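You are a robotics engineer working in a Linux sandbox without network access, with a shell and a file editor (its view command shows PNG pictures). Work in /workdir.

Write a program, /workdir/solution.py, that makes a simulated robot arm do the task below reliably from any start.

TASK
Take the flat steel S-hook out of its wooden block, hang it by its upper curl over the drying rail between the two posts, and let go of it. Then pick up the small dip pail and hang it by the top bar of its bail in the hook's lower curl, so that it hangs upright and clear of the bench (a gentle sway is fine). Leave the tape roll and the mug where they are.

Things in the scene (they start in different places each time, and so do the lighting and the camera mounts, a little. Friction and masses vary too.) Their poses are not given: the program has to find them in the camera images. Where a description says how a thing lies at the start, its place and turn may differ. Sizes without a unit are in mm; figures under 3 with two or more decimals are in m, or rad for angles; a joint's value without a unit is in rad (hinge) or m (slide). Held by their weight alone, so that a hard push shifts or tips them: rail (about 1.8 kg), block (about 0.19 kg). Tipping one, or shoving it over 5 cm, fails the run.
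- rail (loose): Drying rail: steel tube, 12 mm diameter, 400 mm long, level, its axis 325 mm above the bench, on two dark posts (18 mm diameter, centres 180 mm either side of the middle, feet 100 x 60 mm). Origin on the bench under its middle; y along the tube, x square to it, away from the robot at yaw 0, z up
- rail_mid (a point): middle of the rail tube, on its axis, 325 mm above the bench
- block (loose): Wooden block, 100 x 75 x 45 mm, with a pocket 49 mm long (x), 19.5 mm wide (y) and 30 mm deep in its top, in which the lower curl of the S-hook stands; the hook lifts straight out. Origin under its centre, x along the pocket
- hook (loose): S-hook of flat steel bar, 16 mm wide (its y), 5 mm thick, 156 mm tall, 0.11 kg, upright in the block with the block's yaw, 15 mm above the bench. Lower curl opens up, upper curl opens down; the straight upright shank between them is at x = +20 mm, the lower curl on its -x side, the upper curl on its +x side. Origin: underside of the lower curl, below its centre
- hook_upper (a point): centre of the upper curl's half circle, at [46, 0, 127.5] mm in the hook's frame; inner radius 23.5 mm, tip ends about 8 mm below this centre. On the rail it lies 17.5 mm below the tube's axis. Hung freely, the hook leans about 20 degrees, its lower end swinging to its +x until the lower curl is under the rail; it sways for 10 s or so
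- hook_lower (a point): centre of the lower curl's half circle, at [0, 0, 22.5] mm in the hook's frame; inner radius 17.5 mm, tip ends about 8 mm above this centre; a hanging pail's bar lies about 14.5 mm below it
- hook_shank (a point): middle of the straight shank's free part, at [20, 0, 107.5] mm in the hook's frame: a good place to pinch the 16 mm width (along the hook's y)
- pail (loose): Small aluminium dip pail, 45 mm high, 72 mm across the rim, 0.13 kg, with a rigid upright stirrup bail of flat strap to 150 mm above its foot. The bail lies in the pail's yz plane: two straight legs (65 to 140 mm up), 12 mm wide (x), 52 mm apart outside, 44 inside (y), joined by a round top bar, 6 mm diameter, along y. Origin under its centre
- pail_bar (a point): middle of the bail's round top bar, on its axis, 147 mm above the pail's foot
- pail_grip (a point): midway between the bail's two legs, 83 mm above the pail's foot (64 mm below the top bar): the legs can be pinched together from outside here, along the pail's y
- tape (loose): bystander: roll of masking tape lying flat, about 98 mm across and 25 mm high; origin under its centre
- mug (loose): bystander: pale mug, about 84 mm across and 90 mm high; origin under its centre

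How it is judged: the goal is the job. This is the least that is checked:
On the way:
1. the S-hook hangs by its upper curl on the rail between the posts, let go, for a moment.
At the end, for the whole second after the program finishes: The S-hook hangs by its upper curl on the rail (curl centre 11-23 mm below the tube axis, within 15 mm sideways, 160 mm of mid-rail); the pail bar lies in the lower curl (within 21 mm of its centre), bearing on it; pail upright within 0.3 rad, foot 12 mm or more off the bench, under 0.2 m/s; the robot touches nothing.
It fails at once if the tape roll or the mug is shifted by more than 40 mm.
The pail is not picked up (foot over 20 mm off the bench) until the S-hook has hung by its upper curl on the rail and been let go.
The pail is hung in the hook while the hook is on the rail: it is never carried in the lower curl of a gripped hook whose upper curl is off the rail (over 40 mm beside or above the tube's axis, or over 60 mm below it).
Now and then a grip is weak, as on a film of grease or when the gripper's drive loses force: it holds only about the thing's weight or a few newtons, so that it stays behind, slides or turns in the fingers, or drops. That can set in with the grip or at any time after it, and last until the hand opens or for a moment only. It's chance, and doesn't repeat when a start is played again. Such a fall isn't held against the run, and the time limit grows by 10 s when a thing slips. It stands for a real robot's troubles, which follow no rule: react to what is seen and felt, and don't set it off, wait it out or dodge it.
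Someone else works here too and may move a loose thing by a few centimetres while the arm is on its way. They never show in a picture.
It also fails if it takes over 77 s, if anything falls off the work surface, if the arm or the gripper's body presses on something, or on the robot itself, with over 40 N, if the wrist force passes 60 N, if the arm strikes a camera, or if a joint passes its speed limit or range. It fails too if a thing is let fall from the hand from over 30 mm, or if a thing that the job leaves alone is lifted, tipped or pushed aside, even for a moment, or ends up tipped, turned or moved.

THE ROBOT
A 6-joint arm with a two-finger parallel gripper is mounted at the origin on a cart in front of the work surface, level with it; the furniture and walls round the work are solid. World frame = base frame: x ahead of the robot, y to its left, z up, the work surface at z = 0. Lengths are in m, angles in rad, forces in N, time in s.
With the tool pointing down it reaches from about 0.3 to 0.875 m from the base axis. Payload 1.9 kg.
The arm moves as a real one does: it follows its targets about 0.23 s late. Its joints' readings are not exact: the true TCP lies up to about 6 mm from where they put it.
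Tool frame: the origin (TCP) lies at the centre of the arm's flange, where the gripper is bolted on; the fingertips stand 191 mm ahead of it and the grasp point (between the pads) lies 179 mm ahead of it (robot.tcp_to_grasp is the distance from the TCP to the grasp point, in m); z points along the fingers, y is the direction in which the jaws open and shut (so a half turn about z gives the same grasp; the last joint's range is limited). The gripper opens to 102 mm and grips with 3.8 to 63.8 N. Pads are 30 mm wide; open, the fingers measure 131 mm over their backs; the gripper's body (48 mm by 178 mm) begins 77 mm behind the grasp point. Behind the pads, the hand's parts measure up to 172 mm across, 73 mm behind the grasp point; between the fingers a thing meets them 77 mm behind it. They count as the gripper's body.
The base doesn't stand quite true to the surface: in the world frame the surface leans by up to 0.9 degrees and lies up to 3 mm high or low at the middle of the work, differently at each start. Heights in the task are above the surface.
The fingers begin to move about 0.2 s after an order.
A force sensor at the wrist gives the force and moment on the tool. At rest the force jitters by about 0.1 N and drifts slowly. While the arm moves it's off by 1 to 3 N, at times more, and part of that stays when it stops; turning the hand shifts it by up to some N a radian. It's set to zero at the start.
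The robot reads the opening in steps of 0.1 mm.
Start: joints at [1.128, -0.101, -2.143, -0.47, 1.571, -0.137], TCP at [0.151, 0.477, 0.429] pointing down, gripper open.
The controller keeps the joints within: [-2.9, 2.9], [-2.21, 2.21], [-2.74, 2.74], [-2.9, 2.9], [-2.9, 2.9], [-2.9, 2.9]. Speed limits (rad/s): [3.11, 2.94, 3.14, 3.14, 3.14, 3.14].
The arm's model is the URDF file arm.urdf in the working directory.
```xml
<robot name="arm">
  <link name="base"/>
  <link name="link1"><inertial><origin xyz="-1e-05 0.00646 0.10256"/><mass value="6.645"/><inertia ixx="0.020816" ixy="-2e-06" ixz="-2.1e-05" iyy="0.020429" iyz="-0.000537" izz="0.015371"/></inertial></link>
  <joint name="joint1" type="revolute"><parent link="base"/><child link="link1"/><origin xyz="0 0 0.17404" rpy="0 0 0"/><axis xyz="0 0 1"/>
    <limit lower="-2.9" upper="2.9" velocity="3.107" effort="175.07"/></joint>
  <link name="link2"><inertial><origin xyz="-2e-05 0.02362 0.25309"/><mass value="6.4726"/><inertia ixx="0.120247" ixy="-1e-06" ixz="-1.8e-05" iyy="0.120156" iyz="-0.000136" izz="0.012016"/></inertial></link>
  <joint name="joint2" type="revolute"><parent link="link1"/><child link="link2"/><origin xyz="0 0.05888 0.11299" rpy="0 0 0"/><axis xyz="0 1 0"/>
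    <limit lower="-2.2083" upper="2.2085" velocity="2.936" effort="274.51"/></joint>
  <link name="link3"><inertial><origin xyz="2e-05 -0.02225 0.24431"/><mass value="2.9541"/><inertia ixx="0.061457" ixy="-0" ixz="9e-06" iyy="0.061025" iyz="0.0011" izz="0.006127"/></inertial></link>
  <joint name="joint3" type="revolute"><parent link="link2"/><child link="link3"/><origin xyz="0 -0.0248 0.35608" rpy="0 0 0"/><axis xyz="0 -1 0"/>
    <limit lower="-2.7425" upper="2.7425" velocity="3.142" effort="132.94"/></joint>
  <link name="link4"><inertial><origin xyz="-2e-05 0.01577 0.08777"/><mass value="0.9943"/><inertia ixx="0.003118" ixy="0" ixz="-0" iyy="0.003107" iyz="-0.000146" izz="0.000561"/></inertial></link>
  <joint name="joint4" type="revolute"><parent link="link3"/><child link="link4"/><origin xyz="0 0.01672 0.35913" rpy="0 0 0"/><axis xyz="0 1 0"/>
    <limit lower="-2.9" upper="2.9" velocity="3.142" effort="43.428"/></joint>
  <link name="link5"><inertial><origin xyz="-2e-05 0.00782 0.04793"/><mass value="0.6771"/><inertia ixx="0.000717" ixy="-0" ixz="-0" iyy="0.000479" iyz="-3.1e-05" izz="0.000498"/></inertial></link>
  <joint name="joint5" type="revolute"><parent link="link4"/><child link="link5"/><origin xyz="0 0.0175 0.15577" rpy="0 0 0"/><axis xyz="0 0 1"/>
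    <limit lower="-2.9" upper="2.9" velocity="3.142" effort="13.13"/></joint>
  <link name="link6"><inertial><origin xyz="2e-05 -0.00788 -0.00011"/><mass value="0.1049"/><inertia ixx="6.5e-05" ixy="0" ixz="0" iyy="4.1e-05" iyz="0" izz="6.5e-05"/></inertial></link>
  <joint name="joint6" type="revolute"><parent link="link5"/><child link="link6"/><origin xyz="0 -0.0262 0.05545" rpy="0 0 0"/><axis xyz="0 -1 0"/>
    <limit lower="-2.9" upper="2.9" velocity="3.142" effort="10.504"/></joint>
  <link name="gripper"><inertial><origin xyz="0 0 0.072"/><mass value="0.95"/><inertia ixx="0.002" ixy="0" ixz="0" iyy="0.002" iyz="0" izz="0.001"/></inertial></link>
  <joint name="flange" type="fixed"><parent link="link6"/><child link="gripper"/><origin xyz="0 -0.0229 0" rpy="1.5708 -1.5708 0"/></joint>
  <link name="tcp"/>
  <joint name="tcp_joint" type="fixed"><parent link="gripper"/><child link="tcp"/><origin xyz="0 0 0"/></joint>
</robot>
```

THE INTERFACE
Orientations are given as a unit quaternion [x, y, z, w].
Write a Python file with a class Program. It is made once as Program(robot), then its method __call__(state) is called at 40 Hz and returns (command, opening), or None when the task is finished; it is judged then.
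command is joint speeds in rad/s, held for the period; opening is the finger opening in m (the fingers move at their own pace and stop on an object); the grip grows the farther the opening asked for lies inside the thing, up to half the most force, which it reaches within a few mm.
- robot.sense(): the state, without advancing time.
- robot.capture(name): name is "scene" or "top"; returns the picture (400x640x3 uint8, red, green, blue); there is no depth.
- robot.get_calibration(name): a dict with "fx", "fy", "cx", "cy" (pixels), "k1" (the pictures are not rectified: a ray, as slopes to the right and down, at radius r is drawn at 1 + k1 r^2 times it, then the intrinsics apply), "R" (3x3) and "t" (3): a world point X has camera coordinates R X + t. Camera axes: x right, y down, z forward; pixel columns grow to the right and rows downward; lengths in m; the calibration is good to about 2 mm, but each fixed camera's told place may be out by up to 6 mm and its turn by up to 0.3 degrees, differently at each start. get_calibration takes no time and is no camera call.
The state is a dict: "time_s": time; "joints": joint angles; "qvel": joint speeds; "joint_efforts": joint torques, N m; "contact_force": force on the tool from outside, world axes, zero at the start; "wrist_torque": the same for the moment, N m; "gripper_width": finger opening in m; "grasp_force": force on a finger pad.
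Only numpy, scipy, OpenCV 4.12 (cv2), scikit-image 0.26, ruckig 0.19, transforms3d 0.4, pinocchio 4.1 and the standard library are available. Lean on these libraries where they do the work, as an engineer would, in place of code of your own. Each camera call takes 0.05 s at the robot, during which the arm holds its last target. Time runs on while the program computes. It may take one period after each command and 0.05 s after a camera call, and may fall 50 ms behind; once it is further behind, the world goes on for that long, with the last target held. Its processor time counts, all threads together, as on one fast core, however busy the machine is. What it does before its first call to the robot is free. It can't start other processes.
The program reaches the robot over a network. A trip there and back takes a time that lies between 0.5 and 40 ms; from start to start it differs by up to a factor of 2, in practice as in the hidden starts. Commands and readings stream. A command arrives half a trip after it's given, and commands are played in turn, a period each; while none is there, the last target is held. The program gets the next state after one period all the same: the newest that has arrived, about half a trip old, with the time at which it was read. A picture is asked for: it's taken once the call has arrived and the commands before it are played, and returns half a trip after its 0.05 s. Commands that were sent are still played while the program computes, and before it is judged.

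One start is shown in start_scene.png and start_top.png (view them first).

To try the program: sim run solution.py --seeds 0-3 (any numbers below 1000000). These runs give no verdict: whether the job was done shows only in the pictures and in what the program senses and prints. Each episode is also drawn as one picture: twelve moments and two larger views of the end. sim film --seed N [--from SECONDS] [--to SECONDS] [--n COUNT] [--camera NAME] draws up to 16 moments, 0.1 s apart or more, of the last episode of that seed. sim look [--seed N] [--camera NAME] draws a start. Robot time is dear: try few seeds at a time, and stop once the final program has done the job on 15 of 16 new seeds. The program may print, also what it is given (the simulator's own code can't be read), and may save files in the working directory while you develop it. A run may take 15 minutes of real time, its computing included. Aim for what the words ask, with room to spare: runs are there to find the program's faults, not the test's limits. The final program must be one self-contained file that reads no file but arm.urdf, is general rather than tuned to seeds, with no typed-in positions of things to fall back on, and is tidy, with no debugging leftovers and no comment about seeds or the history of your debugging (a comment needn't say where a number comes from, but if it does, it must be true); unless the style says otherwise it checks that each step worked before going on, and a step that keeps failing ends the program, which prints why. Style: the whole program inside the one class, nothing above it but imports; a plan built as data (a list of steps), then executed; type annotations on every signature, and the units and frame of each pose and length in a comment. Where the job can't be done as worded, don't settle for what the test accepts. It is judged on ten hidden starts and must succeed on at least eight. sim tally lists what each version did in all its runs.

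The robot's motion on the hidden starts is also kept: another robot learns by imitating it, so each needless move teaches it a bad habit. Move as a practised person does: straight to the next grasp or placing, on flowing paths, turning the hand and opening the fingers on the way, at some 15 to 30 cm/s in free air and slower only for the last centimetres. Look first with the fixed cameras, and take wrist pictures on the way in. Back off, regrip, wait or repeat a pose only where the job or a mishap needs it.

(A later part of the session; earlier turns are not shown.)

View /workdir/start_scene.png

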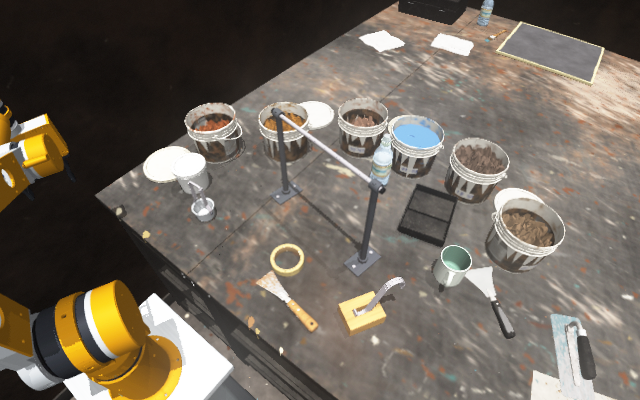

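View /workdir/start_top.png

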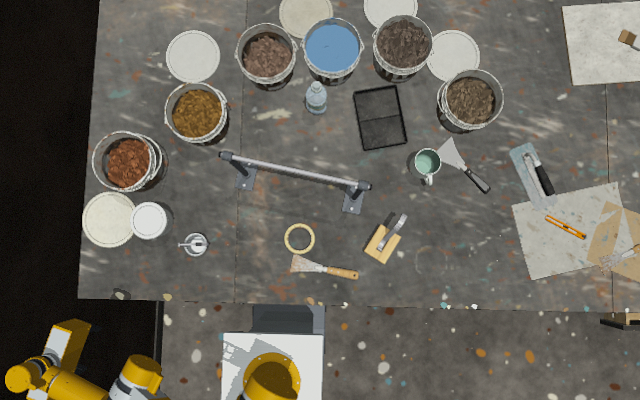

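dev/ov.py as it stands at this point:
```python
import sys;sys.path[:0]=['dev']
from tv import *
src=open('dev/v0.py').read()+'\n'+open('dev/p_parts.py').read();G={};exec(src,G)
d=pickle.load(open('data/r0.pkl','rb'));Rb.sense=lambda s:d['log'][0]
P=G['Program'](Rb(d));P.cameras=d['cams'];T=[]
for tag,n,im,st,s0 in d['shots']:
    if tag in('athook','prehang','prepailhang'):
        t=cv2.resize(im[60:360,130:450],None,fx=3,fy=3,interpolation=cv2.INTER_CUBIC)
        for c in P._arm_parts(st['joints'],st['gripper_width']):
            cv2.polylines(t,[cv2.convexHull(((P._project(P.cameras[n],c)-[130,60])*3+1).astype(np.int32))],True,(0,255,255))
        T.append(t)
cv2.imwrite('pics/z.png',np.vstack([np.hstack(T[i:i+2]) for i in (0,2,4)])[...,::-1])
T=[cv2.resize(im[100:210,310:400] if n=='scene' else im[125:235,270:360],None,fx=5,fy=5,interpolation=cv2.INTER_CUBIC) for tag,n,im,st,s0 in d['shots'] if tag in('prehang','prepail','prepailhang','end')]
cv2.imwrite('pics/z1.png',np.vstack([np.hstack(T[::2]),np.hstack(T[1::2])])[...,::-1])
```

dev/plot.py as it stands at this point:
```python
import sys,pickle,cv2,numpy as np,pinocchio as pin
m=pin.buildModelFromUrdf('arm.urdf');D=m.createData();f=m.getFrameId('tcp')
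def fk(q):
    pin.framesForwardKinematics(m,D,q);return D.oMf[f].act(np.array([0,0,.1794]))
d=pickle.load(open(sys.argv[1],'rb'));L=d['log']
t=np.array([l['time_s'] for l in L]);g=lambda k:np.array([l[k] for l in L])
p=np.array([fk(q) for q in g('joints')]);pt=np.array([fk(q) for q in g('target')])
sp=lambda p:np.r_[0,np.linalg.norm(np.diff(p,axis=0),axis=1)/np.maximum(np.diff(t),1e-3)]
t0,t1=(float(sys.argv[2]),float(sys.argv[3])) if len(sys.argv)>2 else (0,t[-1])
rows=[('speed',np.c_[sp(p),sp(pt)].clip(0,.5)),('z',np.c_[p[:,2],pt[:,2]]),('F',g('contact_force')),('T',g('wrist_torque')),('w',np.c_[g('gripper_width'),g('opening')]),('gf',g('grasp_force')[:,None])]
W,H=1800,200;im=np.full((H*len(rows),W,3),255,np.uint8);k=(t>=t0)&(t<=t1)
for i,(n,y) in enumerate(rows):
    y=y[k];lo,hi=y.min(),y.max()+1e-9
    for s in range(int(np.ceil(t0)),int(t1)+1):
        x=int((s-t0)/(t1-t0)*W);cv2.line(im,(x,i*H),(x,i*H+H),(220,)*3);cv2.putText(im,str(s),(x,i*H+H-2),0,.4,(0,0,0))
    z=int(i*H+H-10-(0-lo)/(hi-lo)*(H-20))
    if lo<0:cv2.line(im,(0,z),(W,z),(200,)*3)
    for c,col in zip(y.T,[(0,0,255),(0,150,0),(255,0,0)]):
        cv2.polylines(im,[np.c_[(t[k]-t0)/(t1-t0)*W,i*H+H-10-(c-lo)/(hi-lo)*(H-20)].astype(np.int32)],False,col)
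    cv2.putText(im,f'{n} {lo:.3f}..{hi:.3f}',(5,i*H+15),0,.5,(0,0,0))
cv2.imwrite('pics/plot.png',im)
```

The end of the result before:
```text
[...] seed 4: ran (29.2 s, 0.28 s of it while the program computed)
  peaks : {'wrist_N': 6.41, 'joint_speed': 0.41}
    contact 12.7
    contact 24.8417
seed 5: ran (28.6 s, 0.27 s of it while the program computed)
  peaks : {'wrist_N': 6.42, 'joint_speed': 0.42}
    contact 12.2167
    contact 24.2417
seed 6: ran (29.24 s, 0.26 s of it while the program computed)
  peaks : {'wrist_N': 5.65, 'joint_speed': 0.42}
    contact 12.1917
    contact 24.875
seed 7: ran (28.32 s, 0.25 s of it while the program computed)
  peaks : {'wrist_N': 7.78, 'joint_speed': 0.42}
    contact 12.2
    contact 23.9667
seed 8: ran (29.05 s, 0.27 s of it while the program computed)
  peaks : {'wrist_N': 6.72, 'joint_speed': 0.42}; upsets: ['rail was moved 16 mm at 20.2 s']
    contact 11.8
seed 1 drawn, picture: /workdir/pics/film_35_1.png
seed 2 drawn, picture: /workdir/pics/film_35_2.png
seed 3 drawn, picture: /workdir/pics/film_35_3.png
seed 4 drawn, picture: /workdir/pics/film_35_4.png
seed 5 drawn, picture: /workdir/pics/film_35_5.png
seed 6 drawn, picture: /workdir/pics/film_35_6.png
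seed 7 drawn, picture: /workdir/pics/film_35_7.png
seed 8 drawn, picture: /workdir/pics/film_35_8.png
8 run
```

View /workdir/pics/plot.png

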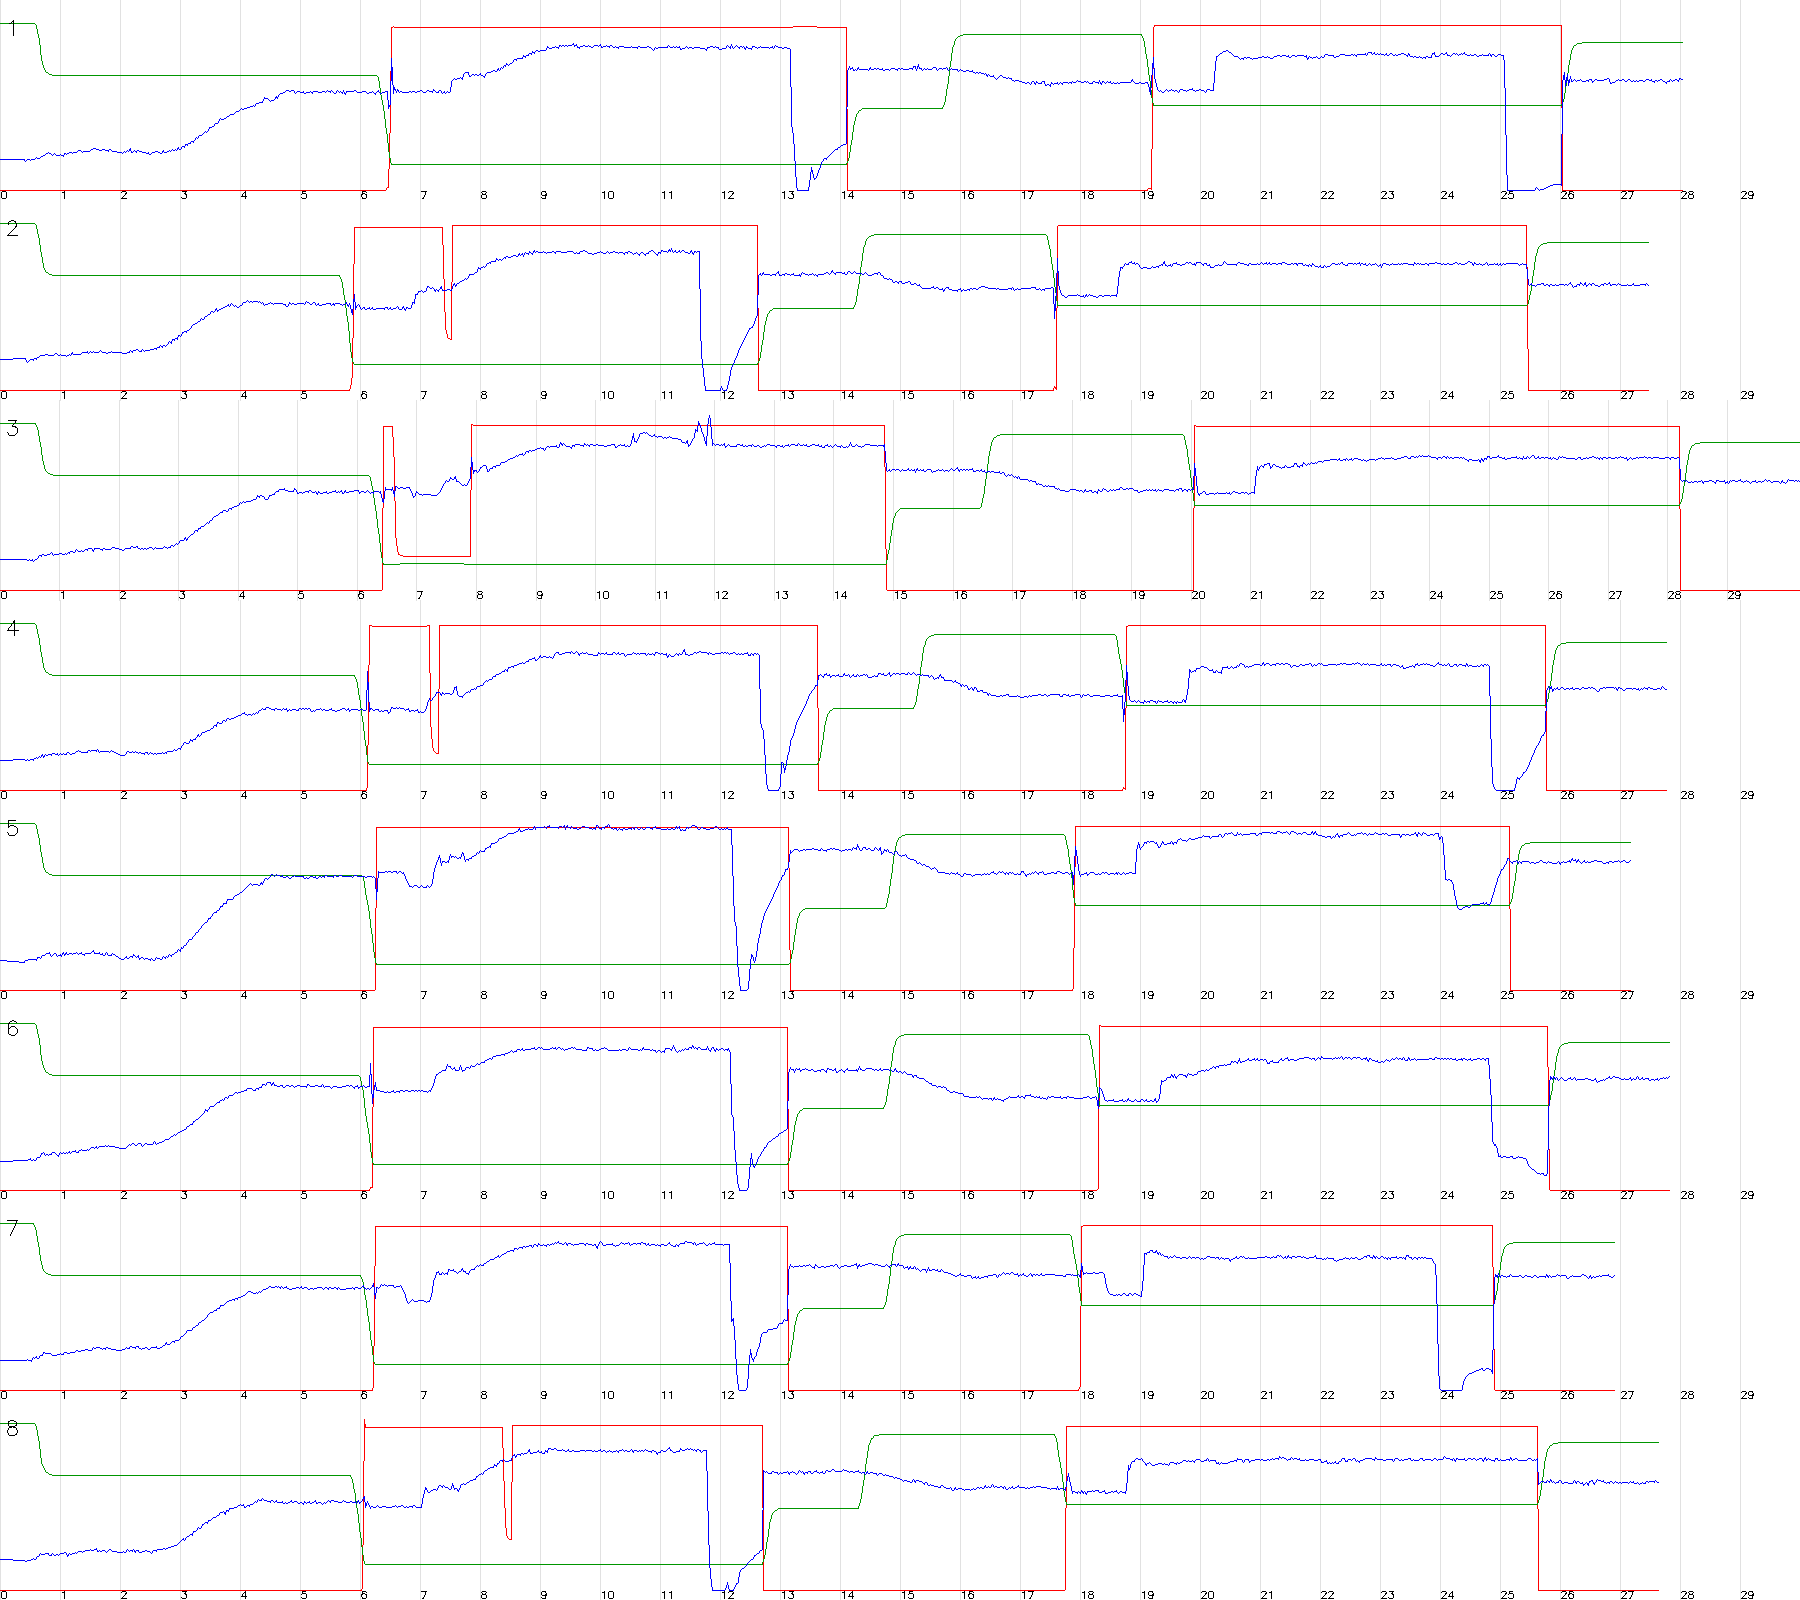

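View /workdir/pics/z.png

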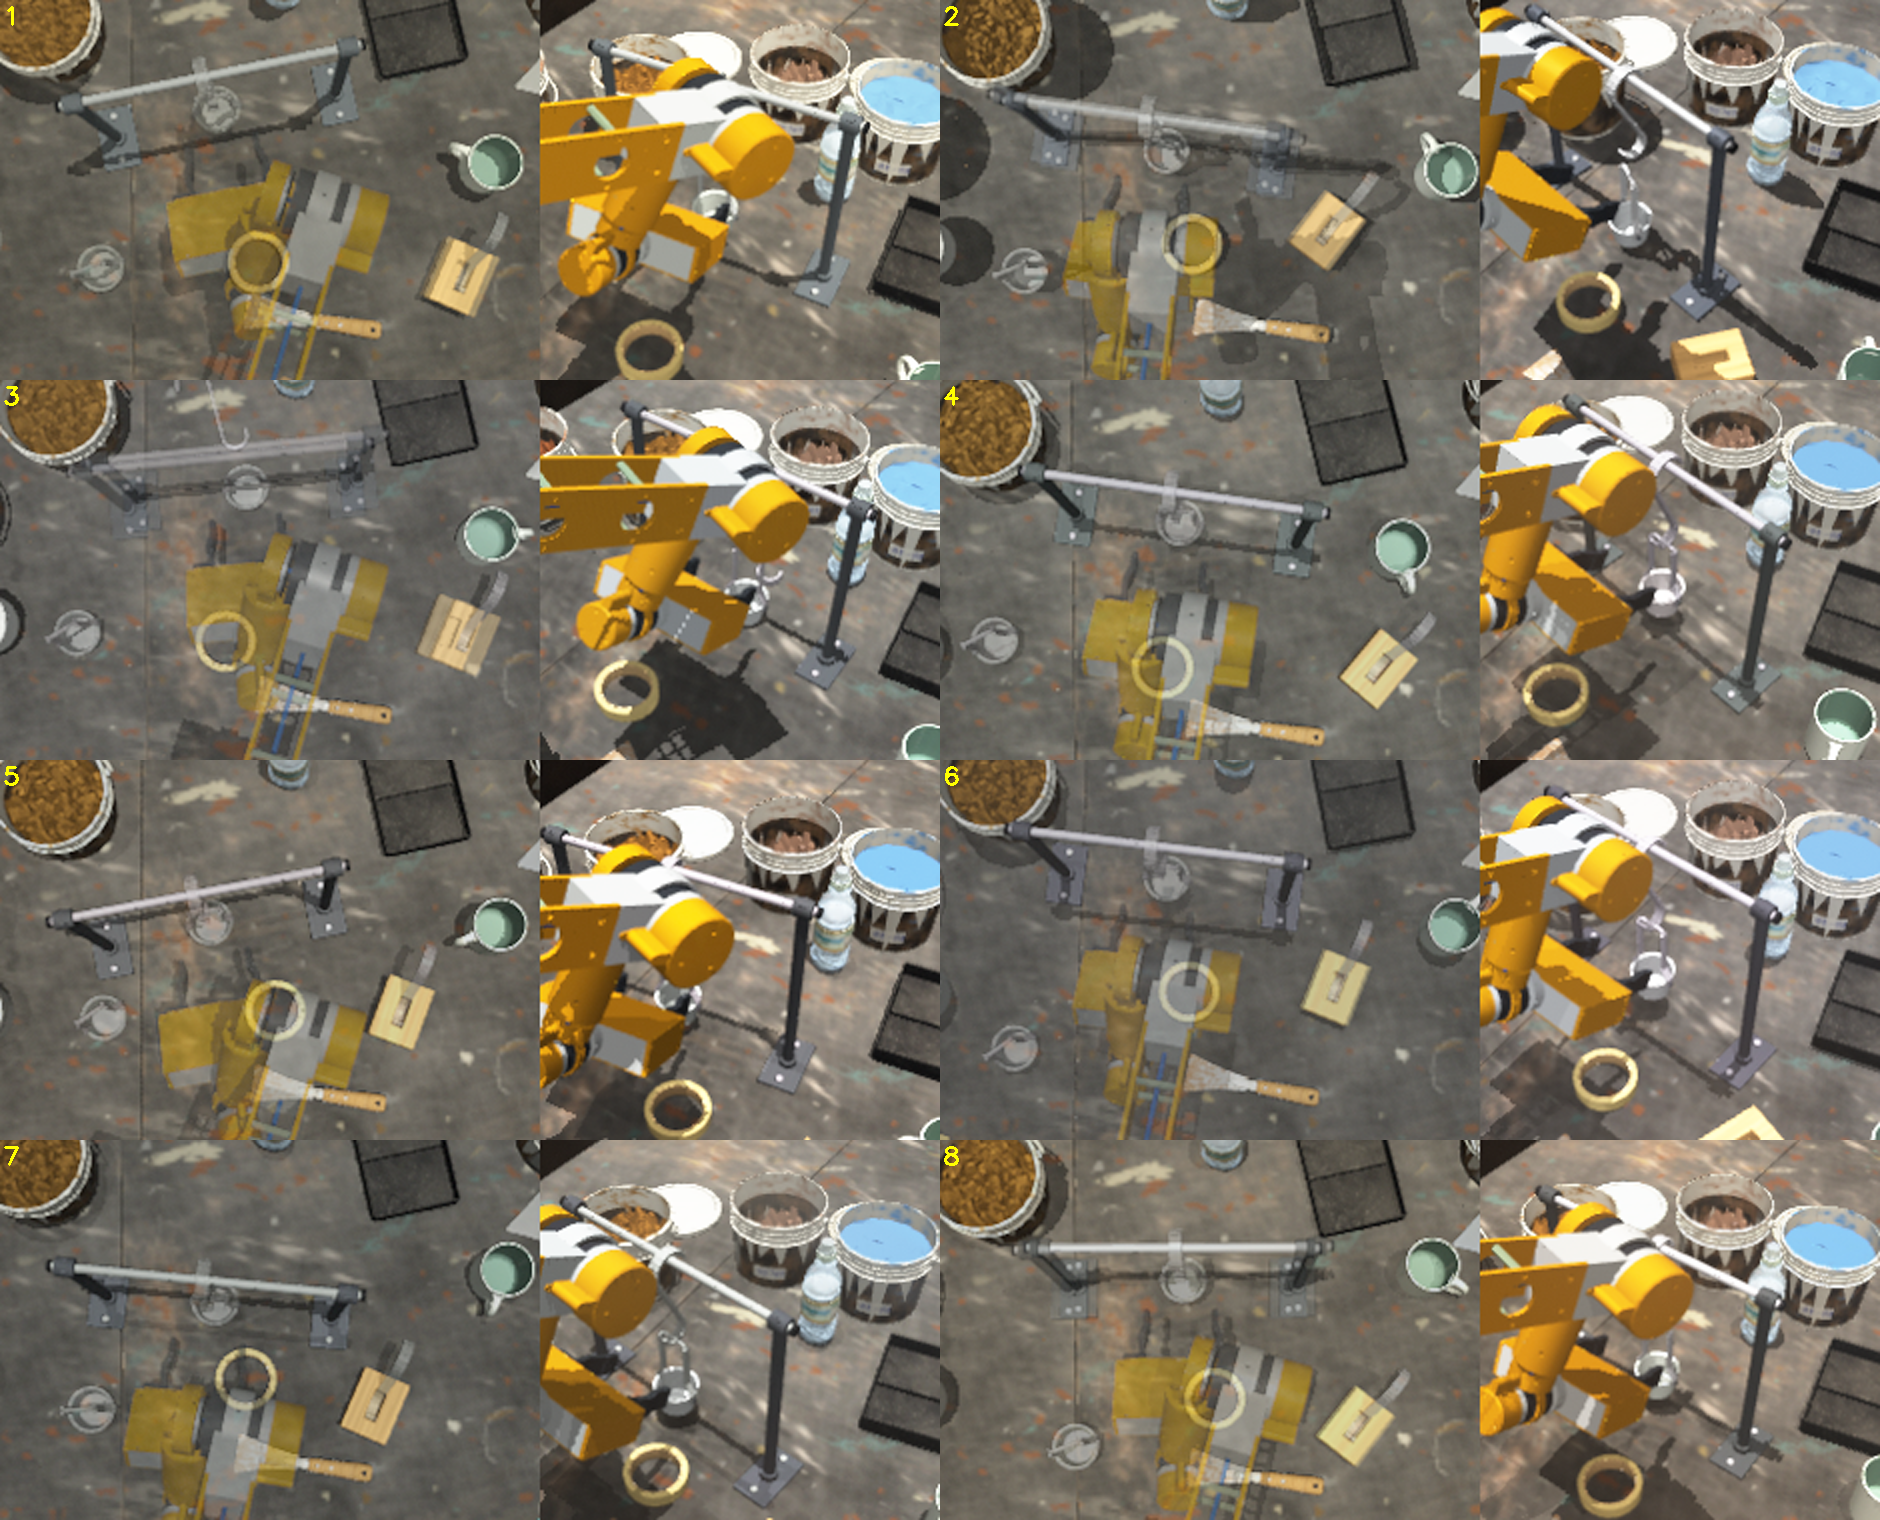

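```bash
cd /workdir; cat > dev/ov.py <<'E'
import sys,pickle,cv2,numpy as np
R=[]
for s in (1,2,3,4,8):
    d=pickle.load(open(f'data/r{s}.pkl','rb'))
    R.append(np.hstack([cv2.resize(im[90:220,260:400] if n=='scene' else im[125:255,250:390],None,fx=3,fy=3,interpolation=cv2.INTER_CUBIC) for tag,n,im,st,s0 in d['shots'] if tag in('prehang','hung')]))
cv2.imwrite('pics/z.png',np.vstack(R)[...,::-1])
E
python dev/ov.py; python dev/plot.py data/r3.pkl 5.5 15; sim film --seed 3 --from 6.3 --to 9 --n 12 --camera top
```

View /workdir/pics/z.png

View /workdir/pics/plot.png

```text
picture: /workdir/pics/part_0_3.png
```

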